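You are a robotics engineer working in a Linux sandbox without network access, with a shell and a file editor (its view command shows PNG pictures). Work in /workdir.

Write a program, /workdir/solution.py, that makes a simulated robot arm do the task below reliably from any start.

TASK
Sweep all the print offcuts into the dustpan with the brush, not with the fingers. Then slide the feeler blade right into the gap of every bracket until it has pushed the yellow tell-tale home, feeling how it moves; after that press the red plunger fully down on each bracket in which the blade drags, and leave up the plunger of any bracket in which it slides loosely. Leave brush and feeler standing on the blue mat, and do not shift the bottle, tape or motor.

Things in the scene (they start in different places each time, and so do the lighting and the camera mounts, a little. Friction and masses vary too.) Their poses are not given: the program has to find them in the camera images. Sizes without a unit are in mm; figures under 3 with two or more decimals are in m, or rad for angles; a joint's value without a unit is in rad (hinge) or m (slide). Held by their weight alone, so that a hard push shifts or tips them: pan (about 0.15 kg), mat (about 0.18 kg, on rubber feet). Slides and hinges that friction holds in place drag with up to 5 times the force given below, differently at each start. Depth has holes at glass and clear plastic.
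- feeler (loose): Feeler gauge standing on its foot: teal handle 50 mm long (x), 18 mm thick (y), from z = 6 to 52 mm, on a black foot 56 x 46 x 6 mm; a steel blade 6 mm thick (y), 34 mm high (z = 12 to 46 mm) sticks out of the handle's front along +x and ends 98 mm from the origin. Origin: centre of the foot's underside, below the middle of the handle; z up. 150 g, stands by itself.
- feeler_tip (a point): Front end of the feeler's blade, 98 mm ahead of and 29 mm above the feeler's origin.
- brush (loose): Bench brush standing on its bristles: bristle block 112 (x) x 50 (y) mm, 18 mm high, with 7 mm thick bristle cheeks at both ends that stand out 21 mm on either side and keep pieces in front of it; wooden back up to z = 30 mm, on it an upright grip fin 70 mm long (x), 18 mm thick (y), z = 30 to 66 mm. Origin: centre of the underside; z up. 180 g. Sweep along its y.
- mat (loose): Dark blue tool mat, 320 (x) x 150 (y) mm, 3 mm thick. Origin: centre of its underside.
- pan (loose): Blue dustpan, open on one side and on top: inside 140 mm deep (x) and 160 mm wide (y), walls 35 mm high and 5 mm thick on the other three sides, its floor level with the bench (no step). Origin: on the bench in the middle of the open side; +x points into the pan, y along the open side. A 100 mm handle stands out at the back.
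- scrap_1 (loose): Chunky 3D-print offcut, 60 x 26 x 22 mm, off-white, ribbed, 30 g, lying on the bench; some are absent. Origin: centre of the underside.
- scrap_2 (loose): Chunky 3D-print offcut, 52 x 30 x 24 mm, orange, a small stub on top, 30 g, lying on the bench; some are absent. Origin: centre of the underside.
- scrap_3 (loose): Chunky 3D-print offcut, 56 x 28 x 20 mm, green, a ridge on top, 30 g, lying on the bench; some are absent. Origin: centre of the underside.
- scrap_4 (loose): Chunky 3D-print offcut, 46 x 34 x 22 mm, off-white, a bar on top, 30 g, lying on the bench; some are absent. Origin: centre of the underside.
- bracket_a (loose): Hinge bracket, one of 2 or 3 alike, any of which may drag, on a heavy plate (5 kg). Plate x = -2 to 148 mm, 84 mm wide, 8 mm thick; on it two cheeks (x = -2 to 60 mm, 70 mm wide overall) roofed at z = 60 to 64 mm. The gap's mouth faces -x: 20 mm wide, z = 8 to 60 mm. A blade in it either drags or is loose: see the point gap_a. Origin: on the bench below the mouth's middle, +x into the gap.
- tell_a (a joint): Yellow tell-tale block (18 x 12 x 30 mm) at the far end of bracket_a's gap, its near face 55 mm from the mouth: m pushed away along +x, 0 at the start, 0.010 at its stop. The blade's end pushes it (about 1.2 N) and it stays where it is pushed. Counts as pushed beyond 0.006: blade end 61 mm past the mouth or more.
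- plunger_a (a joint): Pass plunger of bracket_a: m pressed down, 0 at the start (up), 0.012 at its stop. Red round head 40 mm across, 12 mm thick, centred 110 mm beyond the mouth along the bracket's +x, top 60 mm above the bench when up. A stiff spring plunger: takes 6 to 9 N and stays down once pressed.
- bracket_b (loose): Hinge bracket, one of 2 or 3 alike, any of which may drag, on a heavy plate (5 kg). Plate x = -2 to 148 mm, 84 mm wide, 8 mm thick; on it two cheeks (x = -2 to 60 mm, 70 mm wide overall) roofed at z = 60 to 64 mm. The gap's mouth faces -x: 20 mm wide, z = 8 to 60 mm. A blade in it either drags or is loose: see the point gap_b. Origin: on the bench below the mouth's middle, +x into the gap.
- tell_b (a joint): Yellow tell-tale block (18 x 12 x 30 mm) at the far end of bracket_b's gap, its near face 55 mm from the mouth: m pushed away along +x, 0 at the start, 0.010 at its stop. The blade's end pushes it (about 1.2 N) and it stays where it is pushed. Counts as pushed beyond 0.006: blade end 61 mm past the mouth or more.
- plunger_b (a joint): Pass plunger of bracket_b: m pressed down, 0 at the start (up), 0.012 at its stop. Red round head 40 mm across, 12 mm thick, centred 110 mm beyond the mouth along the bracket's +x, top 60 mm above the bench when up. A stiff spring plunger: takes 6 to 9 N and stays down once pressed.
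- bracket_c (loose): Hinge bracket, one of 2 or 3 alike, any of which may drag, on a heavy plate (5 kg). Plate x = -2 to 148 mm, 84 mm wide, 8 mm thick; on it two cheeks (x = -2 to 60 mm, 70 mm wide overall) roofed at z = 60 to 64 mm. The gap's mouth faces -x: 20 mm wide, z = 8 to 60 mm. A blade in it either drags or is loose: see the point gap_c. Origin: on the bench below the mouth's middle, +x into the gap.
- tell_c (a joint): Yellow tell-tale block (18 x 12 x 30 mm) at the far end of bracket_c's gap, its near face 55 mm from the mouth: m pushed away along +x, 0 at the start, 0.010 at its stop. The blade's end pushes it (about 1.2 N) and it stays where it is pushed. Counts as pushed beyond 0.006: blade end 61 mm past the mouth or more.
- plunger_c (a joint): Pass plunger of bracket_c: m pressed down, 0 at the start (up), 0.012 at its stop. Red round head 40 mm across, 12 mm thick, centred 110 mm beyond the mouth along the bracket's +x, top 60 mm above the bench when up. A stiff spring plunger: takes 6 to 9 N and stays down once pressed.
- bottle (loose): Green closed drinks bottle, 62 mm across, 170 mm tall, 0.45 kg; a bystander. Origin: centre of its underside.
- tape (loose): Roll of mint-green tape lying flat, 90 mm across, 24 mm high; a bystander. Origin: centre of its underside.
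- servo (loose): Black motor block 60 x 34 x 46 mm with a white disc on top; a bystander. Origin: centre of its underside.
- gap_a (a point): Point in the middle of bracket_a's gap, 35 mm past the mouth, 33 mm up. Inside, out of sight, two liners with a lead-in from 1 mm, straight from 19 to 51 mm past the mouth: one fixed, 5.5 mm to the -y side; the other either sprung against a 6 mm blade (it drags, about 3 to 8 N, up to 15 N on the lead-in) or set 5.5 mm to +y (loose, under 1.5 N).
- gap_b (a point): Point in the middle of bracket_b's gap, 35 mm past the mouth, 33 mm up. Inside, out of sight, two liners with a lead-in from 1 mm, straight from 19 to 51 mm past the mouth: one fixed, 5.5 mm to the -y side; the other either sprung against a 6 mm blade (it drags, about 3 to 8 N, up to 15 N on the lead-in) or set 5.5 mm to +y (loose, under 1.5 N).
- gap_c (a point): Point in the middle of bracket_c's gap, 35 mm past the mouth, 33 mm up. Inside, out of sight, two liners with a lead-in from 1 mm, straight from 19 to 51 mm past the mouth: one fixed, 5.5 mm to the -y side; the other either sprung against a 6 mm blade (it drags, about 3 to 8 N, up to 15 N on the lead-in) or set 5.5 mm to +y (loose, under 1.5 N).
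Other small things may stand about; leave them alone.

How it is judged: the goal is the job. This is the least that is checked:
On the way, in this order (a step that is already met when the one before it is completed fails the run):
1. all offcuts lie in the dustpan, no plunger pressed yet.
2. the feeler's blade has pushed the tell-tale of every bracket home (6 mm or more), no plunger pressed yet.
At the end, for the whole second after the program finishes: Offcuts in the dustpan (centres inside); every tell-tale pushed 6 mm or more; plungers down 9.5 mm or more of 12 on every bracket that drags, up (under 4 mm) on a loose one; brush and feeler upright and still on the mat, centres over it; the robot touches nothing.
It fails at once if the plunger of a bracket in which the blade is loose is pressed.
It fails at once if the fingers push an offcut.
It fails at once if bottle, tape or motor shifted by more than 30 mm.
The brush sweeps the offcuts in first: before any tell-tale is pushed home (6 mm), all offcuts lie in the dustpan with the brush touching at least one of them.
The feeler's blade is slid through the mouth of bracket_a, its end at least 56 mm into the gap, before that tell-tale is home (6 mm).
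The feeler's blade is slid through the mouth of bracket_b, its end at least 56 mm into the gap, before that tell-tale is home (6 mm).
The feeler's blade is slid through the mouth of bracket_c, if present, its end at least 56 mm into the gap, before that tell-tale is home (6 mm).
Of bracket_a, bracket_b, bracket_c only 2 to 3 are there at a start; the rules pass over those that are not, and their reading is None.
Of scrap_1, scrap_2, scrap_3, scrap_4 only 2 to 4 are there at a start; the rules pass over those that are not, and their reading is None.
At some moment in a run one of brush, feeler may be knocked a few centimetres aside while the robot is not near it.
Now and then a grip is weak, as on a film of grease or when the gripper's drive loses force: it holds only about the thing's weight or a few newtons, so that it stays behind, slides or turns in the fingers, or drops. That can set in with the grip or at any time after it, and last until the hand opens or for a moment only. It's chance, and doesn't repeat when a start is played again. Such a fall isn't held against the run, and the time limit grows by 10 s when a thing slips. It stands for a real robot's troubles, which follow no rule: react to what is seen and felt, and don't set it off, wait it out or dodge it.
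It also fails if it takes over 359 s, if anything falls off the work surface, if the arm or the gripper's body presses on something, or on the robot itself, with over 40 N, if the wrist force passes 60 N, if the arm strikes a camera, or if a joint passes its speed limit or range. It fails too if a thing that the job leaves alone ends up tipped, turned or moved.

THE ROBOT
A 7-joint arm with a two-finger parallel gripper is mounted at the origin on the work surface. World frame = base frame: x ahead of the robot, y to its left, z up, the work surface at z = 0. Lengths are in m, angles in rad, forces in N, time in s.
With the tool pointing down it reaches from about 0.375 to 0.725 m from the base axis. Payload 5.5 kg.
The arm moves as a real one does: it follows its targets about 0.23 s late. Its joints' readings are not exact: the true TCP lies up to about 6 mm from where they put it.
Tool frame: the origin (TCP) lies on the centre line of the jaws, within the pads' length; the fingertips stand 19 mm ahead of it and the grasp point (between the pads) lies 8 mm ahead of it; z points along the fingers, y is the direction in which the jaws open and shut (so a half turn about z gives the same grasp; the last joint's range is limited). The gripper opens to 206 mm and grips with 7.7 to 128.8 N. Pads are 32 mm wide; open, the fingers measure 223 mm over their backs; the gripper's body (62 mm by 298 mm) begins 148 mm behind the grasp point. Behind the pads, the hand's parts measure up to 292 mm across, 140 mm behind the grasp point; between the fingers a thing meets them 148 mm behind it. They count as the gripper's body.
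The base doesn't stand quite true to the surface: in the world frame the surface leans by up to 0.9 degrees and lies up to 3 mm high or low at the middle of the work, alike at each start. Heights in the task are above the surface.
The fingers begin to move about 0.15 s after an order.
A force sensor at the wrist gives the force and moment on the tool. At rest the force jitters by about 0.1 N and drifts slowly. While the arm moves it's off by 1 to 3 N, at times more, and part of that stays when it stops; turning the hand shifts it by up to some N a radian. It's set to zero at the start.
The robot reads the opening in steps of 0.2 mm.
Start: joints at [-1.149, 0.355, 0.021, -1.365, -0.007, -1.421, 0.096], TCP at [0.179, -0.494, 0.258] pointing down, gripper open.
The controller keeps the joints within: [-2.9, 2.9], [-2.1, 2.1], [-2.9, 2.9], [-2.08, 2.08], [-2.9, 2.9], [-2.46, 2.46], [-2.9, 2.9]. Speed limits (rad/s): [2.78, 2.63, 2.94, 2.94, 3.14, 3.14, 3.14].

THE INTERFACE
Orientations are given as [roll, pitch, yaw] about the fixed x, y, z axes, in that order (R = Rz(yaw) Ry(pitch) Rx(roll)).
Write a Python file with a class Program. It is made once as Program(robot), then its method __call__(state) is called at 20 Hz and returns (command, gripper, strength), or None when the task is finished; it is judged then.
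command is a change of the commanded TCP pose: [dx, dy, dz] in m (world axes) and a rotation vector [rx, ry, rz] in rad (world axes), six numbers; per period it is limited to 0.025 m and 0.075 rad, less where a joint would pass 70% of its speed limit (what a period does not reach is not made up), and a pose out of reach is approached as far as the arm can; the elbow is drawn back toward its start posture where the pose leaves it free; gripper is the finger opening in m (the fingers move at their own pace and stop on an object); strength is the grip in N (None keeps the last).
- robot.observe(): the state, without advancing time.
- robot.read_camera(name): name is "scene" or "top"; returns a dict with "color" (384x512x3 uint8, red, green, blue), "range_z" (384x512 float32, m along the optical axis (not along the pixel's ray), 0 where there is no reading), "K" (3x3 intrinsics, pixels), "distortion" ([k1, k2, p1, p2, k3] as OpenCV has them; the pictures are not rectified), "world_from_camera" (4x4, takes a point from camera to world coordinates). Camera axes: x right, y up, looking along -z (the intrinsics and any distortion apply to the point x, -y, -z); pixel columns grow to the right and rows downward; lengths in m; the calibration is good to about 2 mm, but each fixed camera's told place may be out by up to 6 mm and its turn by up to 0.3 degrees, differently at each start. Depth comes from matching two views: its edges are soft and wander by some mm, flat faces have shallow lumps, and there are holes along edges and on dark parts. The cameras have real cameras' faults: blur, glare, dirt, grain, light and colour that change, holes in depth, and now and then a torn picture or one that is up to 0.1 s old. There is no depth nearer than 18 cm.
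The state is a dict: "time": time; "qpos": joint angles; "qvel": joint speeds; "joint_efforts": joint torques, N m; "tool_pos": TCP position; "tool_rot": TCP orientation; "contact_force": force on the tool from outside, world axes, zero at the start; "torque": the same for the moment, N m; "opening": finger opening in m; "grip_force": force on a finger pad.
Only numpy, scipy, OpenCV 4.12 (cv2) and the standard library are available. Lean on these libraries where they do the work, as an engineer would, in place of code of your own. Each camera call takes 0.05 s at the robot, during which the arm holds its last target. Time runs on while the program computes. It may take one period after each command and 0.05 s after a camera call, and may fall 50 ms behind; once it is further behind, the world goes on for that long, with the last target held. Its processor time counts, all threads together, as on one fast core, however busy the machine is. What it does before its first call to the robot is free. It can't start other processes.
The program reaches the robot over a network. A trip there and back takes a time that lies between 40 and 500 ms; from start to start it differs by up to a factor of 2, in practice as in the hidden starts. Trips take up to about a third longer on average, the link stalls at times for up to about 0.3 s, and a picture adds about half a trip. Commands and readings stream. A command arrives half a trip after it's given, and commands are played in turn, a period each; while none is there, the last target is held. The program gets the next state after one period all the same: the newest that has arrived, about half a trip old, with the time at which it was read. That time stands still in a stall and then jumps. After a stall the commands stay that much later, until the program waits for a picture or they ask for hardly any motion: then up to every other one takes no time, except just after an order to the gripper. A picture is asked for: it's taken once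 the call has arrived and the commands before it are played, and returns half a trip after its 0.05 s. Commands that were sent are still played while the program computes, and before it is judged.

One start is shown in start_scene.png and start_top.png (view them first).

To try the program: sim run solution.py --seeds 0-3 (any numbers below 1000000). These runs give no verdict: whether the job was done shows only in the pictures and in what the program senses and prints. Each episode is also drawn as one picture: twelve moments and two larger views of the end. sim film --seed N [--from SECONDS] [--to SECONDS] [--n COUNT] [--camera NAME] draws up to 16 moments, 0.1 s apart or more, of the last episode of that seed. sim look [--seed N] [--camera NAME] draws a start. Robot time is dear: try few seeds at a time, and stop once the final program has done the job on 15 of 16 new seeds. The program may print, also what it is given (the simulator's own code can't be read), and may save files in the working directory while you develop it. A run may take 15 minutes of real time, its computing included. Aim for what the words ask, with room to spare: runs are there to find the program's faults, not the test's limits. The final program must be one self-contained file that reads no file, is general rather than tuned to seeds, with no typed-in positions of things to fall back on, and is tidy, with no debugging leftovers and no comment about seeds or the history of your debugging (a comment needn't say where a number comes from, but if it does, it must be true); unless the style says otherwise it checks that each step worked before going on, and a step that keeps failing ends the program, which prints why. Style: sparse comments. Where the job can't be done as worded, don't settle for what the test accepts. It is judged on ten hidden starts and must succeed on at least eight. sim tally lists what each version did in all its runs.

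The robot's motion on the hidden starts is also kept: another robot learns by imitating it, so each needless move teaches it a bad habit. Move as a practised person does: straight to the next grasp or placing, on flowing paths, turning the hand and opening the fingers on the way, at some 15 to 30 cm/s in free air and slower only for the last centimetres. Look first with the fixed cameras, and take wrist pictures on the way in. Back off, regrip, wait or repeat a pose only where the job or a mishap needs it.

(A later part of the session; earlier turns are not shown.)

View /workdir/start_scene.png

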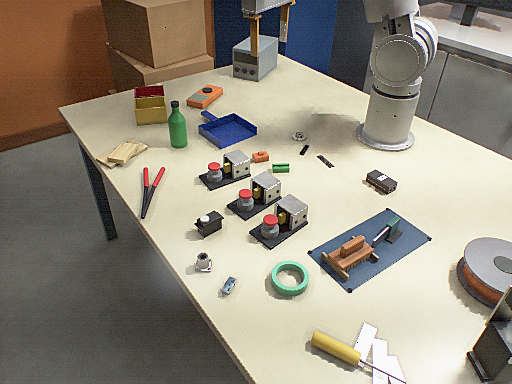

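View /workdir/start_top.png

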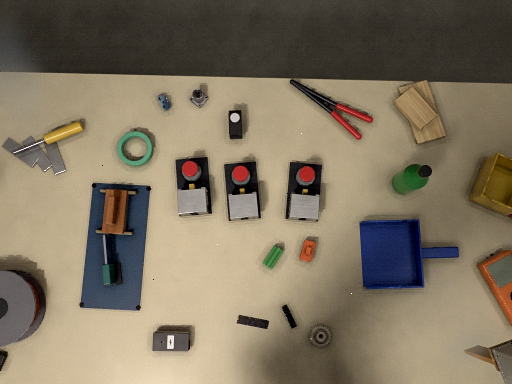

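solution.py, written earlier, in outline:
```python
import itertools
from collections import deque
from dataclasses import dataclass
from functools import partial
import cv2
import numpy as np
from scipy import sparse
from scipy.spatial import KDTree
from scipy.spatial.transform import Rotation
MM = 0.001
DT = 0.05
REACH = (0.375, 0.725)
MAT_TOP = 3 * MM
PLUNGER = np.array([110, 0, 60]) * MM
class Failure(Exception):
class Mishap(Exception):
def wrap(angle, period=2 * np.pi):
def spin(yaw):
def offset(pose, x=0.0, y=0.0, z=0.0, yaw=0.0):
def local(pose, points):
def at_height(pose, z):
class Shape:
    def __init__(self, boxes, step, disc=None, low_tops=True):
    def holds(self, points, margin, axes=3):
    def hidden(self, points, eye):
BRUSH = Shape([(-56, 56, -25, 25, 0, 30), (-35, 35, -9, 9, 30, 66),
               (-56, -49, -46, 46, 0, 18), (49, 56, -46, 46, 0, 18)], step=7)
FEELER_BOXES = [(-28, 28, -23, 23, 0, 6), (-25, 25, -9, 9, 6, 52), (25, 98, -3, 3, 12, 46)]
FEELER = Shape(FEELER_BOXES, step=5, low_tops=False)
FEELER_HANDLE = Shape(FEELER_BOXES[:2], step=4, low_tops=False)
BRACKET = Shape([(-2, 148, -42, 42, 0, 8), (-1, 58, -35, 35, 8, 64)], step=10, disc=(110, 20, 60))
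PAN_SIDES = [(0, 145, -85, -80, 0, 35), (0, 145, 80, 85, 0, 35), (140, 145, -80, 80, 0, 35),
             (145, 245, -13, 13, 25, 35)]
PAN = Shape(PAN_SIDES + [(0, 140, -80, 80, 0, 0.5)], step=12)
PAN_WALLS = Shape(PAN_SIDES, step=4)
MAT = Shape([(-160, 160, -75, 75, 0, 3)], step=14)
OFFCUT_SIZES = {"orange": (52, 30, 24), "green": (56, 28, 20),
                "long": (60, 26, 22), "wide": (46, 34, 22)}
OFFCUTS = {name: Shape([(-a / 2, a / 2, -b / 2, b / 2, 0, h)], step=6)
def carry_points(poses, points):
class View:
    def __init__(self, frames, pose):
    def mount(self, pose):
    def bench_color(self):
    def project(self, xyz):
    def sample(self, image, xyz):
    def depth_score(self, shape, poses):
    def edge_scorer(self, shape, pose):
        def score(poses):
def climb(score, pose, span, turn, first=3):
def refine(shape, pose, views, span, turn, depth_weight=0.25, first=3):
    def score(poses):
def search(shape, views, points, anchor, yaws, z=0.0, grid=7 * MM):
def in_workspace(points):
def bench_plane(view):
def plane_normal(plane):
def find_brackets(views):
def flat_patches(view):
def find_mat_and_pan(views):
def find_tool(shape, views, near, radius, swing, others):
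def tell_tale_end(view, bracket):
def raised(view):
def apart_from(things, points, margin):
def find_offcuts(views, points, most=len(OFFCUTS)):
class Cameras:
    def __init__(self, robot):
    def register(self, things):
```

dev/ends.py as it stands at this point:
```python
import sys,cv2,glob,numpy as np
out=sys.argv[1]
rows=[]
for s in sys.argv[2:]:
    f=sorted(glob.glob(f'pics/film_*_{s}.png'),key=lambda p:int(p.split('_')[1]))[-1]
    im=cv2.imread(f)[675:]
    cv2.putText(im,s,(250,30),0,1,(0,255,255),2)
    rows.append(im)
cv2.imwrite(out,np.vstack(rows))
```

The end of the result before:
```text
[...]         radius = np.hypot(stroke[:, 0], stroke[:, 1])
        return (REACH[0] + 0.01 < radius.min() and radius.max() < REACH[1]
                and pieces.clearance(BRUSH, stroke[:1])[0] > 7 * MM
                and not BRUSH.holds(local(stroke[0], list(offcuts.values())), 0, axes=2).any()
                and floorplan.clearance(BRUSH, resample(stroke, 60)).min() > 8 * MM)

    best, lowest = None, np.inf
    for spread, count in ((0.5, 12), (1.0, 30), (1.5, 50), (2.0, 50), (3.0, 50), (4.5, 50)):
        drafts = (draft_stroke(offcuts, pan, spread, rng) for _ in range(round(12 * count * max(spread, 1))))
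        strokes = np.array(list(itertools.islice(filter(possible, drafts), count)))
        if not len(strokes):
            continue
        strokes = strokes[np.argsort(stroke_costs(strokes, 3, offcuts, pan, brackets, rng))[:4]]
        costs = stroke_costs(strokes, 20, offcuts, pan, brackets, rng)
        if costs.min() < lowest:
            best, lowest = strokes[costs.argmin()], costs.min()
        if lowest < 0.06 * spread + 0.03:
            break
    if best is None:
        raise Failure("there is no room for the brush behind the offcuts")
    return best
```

```bash
cd /workdir && sim film --seed 113 --from 47 --to 65.3 --n 16 --camera scene
```

```text
picture: /workdir/pics/part_6_113.png
```

View /workdir/pics/part_6_113.png

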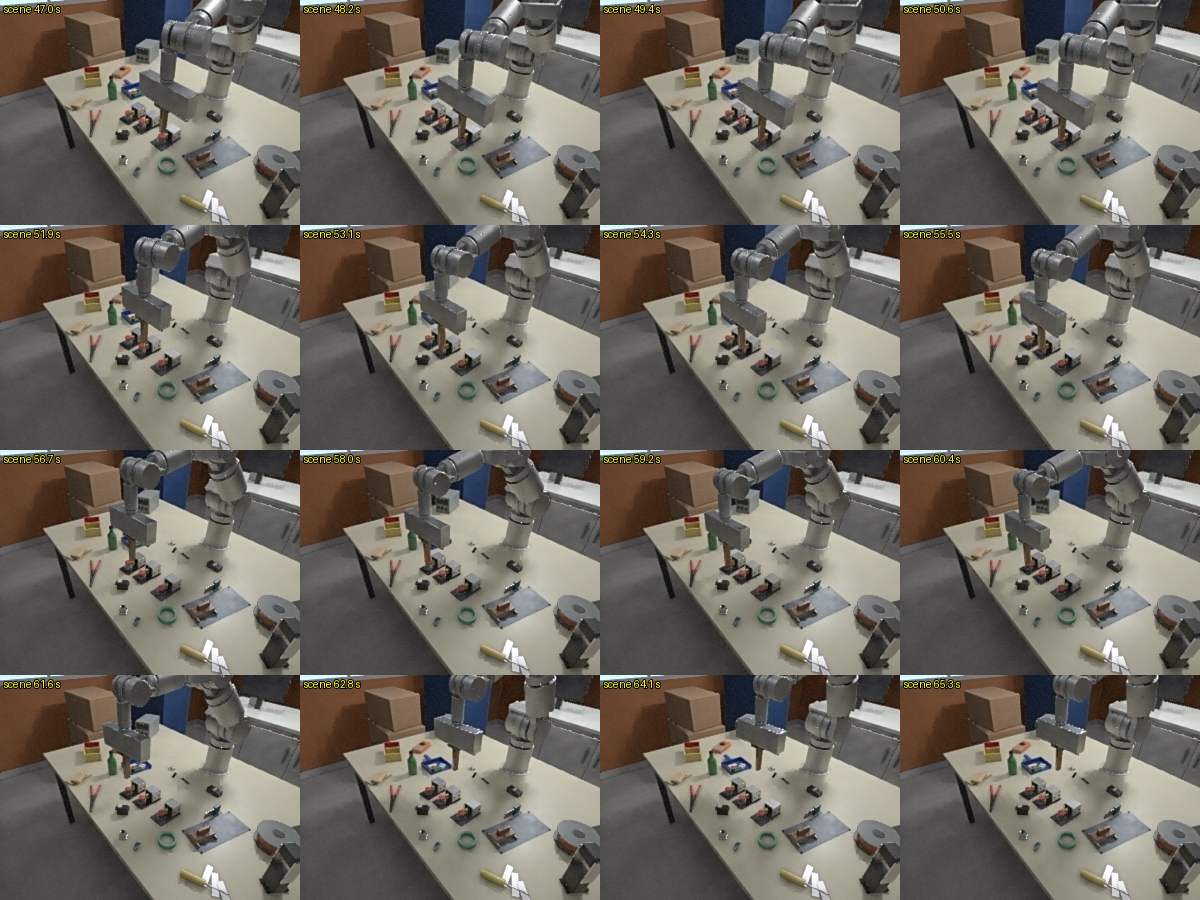

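```bash
cd /workdir && sim film --seed 113 --from 41 --to 47 --n 16 --camera scene; cat dev/logwrap.py dev/lg.py; python3 -c "
import cv2
im=cv2.imread('pics/film_72_113.png')
a=im[675+190:675+380,60:250]; b=im[675+220:675+380,930:1120]
import numpy as np
cv2.imwrite('dev/z.png',np.hstack([cv2.resize(a,(760,760),interpolation=cv2.INTER_CUBIC),cv2.resize(b,(900,760),interpolation=cv2.INTER_CUBIC)]))"
```

```text
picture: /workdir/pics/part_7_113.png

import pickle as _pk
_P=Program
class _R:
    def __init__(s,r,o): s.r=r;s.o=o
    def observe(s): return s.r.observe()
    def read_camera(s,n):
        f=s.r.read_camera(n);s.o.frames.append((n,f,len(s.o.log)));return f
class Program:
    def __init__(s,robot):
        s.frames=[];s.log=[];s.p=_P(_R(robot,s))
    def save(s):
        if not hasattr(s,'fh'):
            n=int(s.frames[0][1]['color'].sum());print('log',n);s.fh=open(f'/workdir/data/run_{n}.pkl','wb');s.nf=s.nl=0
        info={k:v for k,v in vars(s.p).items() if k in('info','brackets','pan','mat','offcuts')}
        _pk.dump((s.frames[s.nf:],s.log[s.nl:],info),s.fh);s.fh.flush();s.nf=len(s.frames);s.nl=len(s.log)
    def __call__(s,st):
        try: out=s.p(st)
        except Exception:
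            s.save();raise
        a=getattr(s.p,'arm',None)
        if a is not None:
            g=s.p.steps;names=[]
            while g is not None and getattr(g,'gi_frame',None) is not None: names.append(g.__name__);g=g.gi_yieldfrom
            s.log.append(dict(st=st,target=a.target.copy(),pose=a.pose.copy(),force=a.force.copy(),jaws=a.jaws,tag=getattr(s.p,'tag','/'.join(names[1:]))))
        if out is None or len(s.log)%4==0: s.save()
        return out
_jd=judge_drag;_tt=tell_tale_end
def judge_drag(a,b):
    r=[np.median(x[(x[:,0]>.026)&(x[:,0]<.049)],axis=0)[1:].round(1).tolist() for x in(a,b)];v=_jd(a,b)
    print('  in/out',r,'stop',(a[-1,:2]*(1e3,1)).round(1),v);return v
def tell_tale_end(v,b):
    e=_tt(v,b);print('  tell',e and round(e*1e3,1));return e
import pickle,numpy as np,cv2
def load(n):
    fh=open(n if '/' in str(n) else f'data/run_{n}.pkl','rb');F=[];L=[];info={}
    while True:
        try: f,l,info=pickle.load(fh)
        except Exception: break
        F+=f;L+=l
    return F,L,info
def plot(series,w=900,h=260,title=''):
    im=np.full((h,w,3),255,np.uint8)
    X=np.concatenate([s[0] for s in series]);Y=np.concatenate([s[1] for s in series])
    x0,x1,y0,y1=X.min(),X.max()+1e-6,min(Y.min(),-1),max(Y.max(),1)
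    px=lambda x:35+(x-x0)/(x1-x0)*(w-40);py=lambda y:h-18-(y-y0)/(y1-y0)*(h-34)
    def ticks(a,b):
        st=min((s for s in(.1,.2,.5,1,2,5,10,20,50,100,200) if (b-a)/s<12),default=500);return np.arange(np.ceil(a/st)*st,b,st)
    for x in ticks(x0,x1): cv2.line(im,(int(px(x)),0),(int(px(x)),h-16),(225,)*3);cv2.putText(im,f'{x:g}',(int(px(x))-8,h-3),0,.38,(0,0,0))
    for y in ticks(y0,y1): cv2.line(im,(35,int(py(y))),(w,int(py(y))),(150 if abs(y)<1e-9 else 225,)*3);cv2.putText(im,f'{y:.3g}',(0,int(py(y))+4),0,.38,(0,0,0))
    for s,c in zip(series,[(0,0,220),(0,160,0),(220,0,0),(0,0,0),(200,0,200),(0,160,200)]):
        cv2.polylines(im,[np.int32(np.c_[px(s[0]),py(s[1])])],False,c,1,cv2.LINE_AA)
    cv2.putText(im,title,(40,12),0,.45,(0,0,0));return im
def grid(ims,n):
    ims=list(ims)+[ims[0]*0+255]*(-len(ims)%n)
    return np.vstack([np.hstack(ims[i:i+n]) for i in range(0,len(ims),n)])
[ WARN:0@0.006] global loadsave.cpp:275 findDecoder imread_('pics/film_72_113.png'): can't open/read file: check file path/integrity
Traceback (most recent call last):
  File "<string>", line 4, in <module>
    a=im[675+190:675+380,60:250]; b=im[675+220:675+380,930:1120]
      ~~^^^^^^^^^^^^^^^^^^^^^^^^
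TypeError: 'NoneType' object is not subscriptable
```

View /workdir/pics/part_7_113.png

```bash
cd /workdir && python3 -c "
import cv2,glob
im=cv2.imread(glob.glob('pics/film_*_113.png')[0])
a=im[675+190:675+380,60:250]; b=im[675+220:675+380,930:1120]
import numpy as np
cv2.imwrite('dev/z.png',np.hstack([cv2.resize(a,(600,600),interpolation=cv2.INTER_CUBIC),cv2.resize(b,(712,600),interpolation=cv2.INTER_CUBIC)]))"
```

View /workdir/dev/z.png

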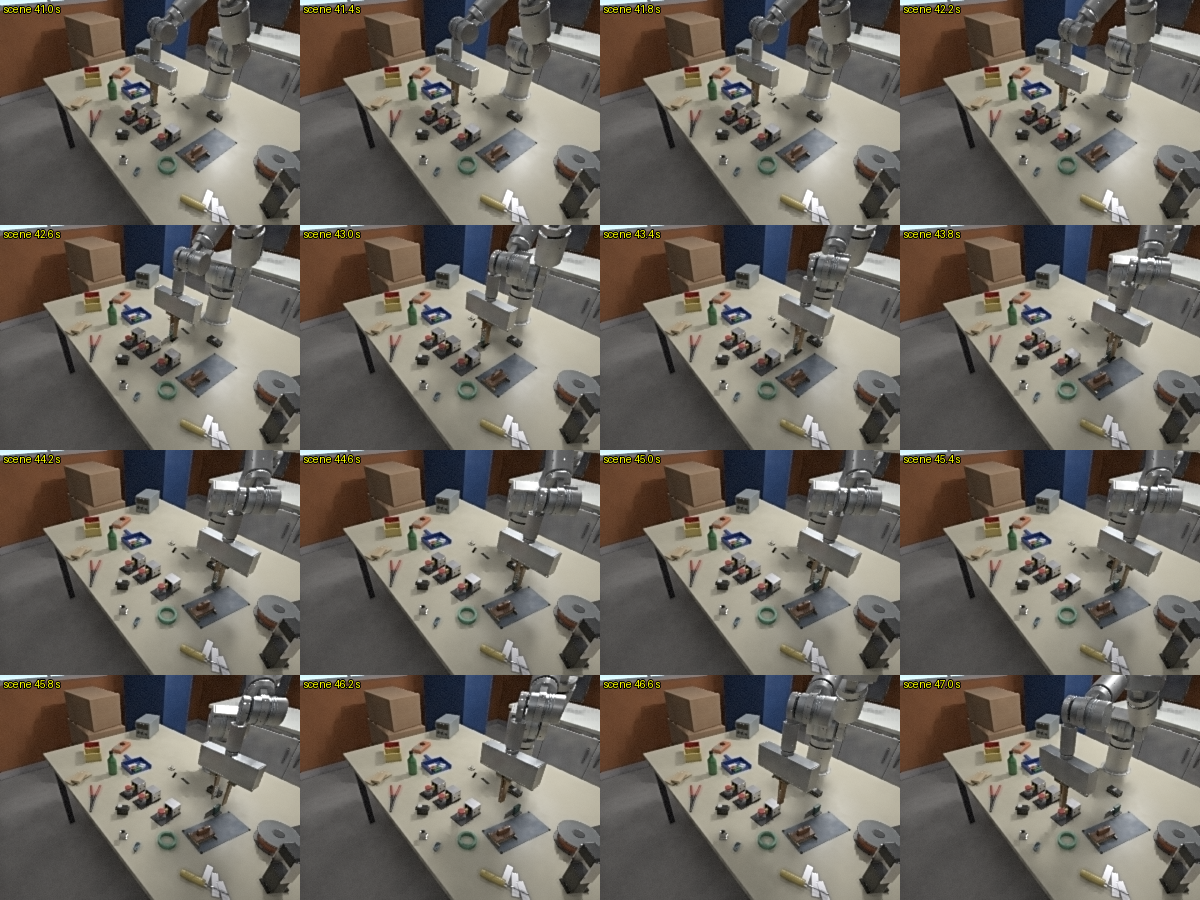

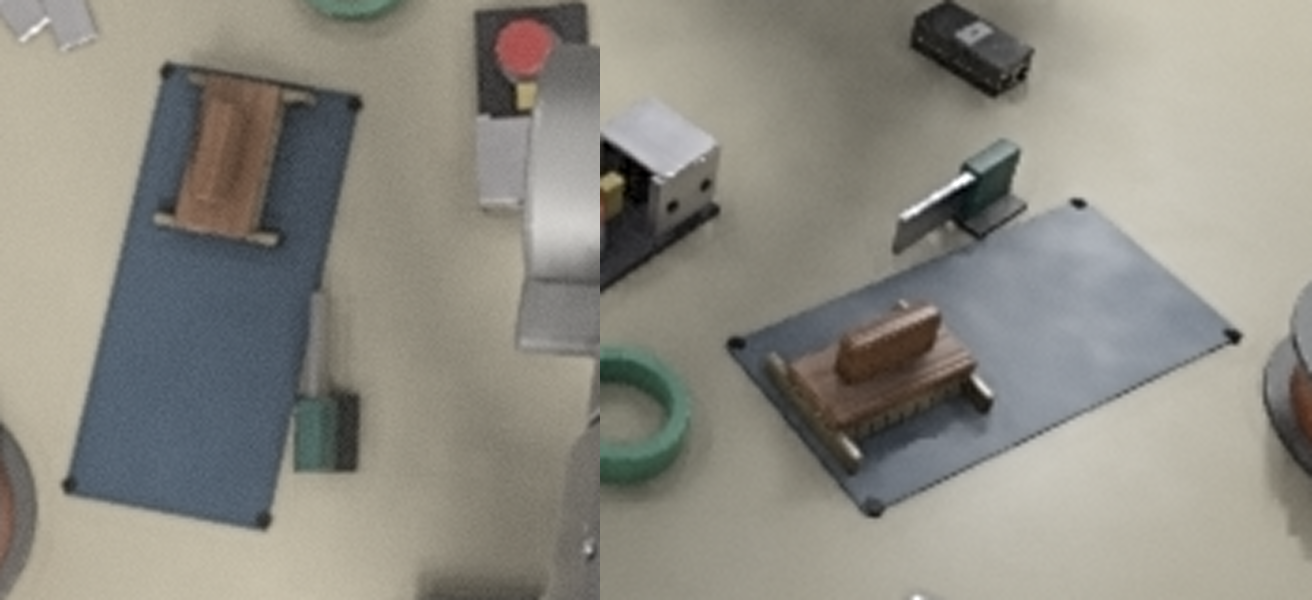

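```bash
cd /workdir && cat > dev/matshift.py <<'E'
import cv2,glob,numpy as np
tiles=[]
for s in range(100,116):
    im=cv2.imread(glob.glob(f'pics/film_*_{s}.png')[0])
    a=im[0:225,0:300];b=im[450:675,900:1200]
    g=lambda x:cv2.cvtColor(x,cv2.COLOR_BGR2GRAY).astype(np.float32)
    a,b=g(a)[105:195,155:265],g(b)[105:195,155:265]
    b*=a.mean()/b.mean()
    t=cv2.resize(np.clip(np.dstack([a,a,b]),0,255).astype(np.uint8),None,fx=3,fy=3,interpolation=cv2.INTER_CUBIC)
    cv2.putText(t,str(s),(5,20),0,.7,(0,255,255),2);tiles.append(t)
cv2.imwrite('dev/z.png',np.vstack([np.hstack(tiles[i:i+4]) for i in range(0,16,4)]))
E
python3 dev/matshift.py
cat > dev/matlog.py <<'E'
import sys,glob,os,numpy as np
sys.path[:0]=['.','dev']
import solution as S,lg
class R:
    def __init__(s,F): s.F=list(F)
    def read_camera(s,n):
        k,f,_=s.F.pop(0);assert k==n;return f
for p in sorted(glob.glob('data/run_*.pkl'),key=os.path.getmtime)[-24:]:
    F,L,info=lg.load(p)
    try:
        c=S.Cameras(R(F));P=S.Program(None);P.cameras=c;P.find_everything(c.views)
    except Exception as e: print(p,'skip',repr(e));continue
    out=[]
    for n,f,i in F[3:]:
        if n!='scene':continue
        v=S.View([f],c.views[1].pose)
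        m,sc=S.refine(S.MAT,P.mat,[v],.012,.06,0,4)
        out.append((L[min(i,len(L)-1)]['tag'].split('/')[-1][:6],*(S.local(P.mat,m)[:2]*1e3).round(0).tolist(),round(sc,2)))
    # sideways force while the feeler crosses the mat's edge on its way back
    fz=[(abs(l['force'][:2]).max(),l['force'][2]) for l in L if 'put_back' in l['tag'] and l['pose'][2]<.04 and 0.06<abs(S.local(P.mat,l['pose'])[1])<.12]
    print(p[9:-4],np.round(np.max(fz,0),1) if fz else None,out[0],out[-2:])
E
python3 dev/matlog.py
```

View /workdir/dev/z.png

```text
77899308 [ 2.5 -0.5] ('tick', -1.0, 1.0, 0.6) [('tick', -1.0, 1.0, 0.5), ('tick', -1.0, 1.0, 0.64)]
84706554 [ 1.8 -0.6] ('tick', -0.0, -1.0, 0.61) [('tick', -0.0, -1.0, 0.64), ('', -0.0, -1.0, 0.63)]
79416026 [ 1.8 -0.5] ('tick', 0.0, -2.0, 0.47) [('tick', 0.0, -2.0, 0.53), ('', 0.0, -2.0, 0.47)]
64932681 [ 2.4 -1.6] ('tick', -2.0, 1.0, 0.65) [('tick', -2.0, 0.0, 0.63), ('', -2.0, 0.0, 0.62)]
85237849 [ 1.6 -1.7] ('tick', -1.0, 0.0, 0.56) [('tick', -1.0, -0.0, 0.59), ('', -1.0, -0.0, 0.56)]
76603867 [5.4 4.5] ('tick', -1.0, -0.0, 0.55) [('tick', -0.0, -0.0, 0.56), ('', -13.0, 13.0, 0.13)]
80036610 [ 2.2 -0.7] ('tick', -1.0, -1.0, 0.63) [('tick', -1.0, -1.0, 0.67), ('', -1.0, -1.0, 0.66)]
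61997936 [ 1.2 -0.5] ('tick', -1.0, -1.0, 0.61) [('tick', -0.0, -1.0, 0.63), ('', 0.0, -1.0, 0.57)]
56871775 [2.2 0.6] ('tick', -0.0, -0.0, 0.64) [('tick', -0.0, -0.0, 0.67), ('', -0.0, -0.0, 0.65)]
84732500 None ('tick', -1.0, 1.0, 0.59) [('tick', -1.0, 1.0, 0.61), ('', -1.0, 1.0, 0.59)]
76397961 [ 2.3 -2. ] ('tick', -1.0, -1.0, 0.64) [('tick', -1.0, -1.0, 0.65), ('', -0.0, -1.0, 0.64)]
88566041 None ('tick', -1.0, -0.0, 0.51) [('', -1.0, -0.0, 0.52), ('', -1.0, -0.0, 0.52)]
85354893 None ('tick', -1.0, -1.0, 0.63) [('tick', -1.0, -1.0, 0.54), ('tick', -1.0, -1.0, 0.64)]
86032597 [ 1.4 -0.4] ('tick', -1.0, 0.0, 0.54) [('tick', -1.0, 0.0, 0.54), ('', -1.0, 0.0, 0.49)]
111367176 [ 1.9 -0.9] ('tick', -0.0, -1.0, 0.65) [('tick', 0.0, -1.0, 0.61), ('', 0.0, -1.0, 0.6)]
83691456 [ 1.7 -1. ] ('tick', -1.0, -2.0, 0.58) [('tick', -1.0, -2.0, 0.62), ('', -1.0, -2.0, 0.6)]
96055088 [ 1.9 -1. ] ('tick', -1.0, -1.0, 0.63) [('tick', -1.0, -1.0, 0.62), ('', -1.0, -1.0, 0.6)]
62946296 [ 1.5 -0.5] ('tick', -1.0, -1.0, 0.61) [('tick', 1.0, -1.0, 0.58), ('', 1.0, -1.0, 0.57)]
75879036 [3.6 0.3] ('tick', -1.0, -2.0, 0.57) [('tick', -0.0, -2.0, 0.5), ('', -1.0, -2.0, 0.49)]
85058325 [ 1.5 -1.8] ('tick', -1.0, -0.0, 0.58) [('tick', -1.0, -0.0, 0.59), ('', -1.0, -0.0, 0.58)]
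48287537 [ 2.  -0.8] ('tick', 0.0, -2.0, 0.6) [('tick', 0.0, -2.0, 0.65), ('', 0.0, -2.0, 0.63)]
89237692 [ 2.5 -0.4] ('tick', -0.0, -2.0, 0.63) [('tick', -0.0, -2.0, 0.64), ('', -8.0, 7.0, 0.17)]
57246376 [1.3 1. ] ('tick', -0.0, -2.0, 0.58) [('tick', -0.0, -2.0, 0.58), ('', -0.0, -2.0, 0.57)]
71159558 [1.8 0.3] ('tick', 0.0, -2.0, 0.6) [('tick', 1.0, 1.0, 0.65), ('', -1.0, 3.0, 0.15)]
```

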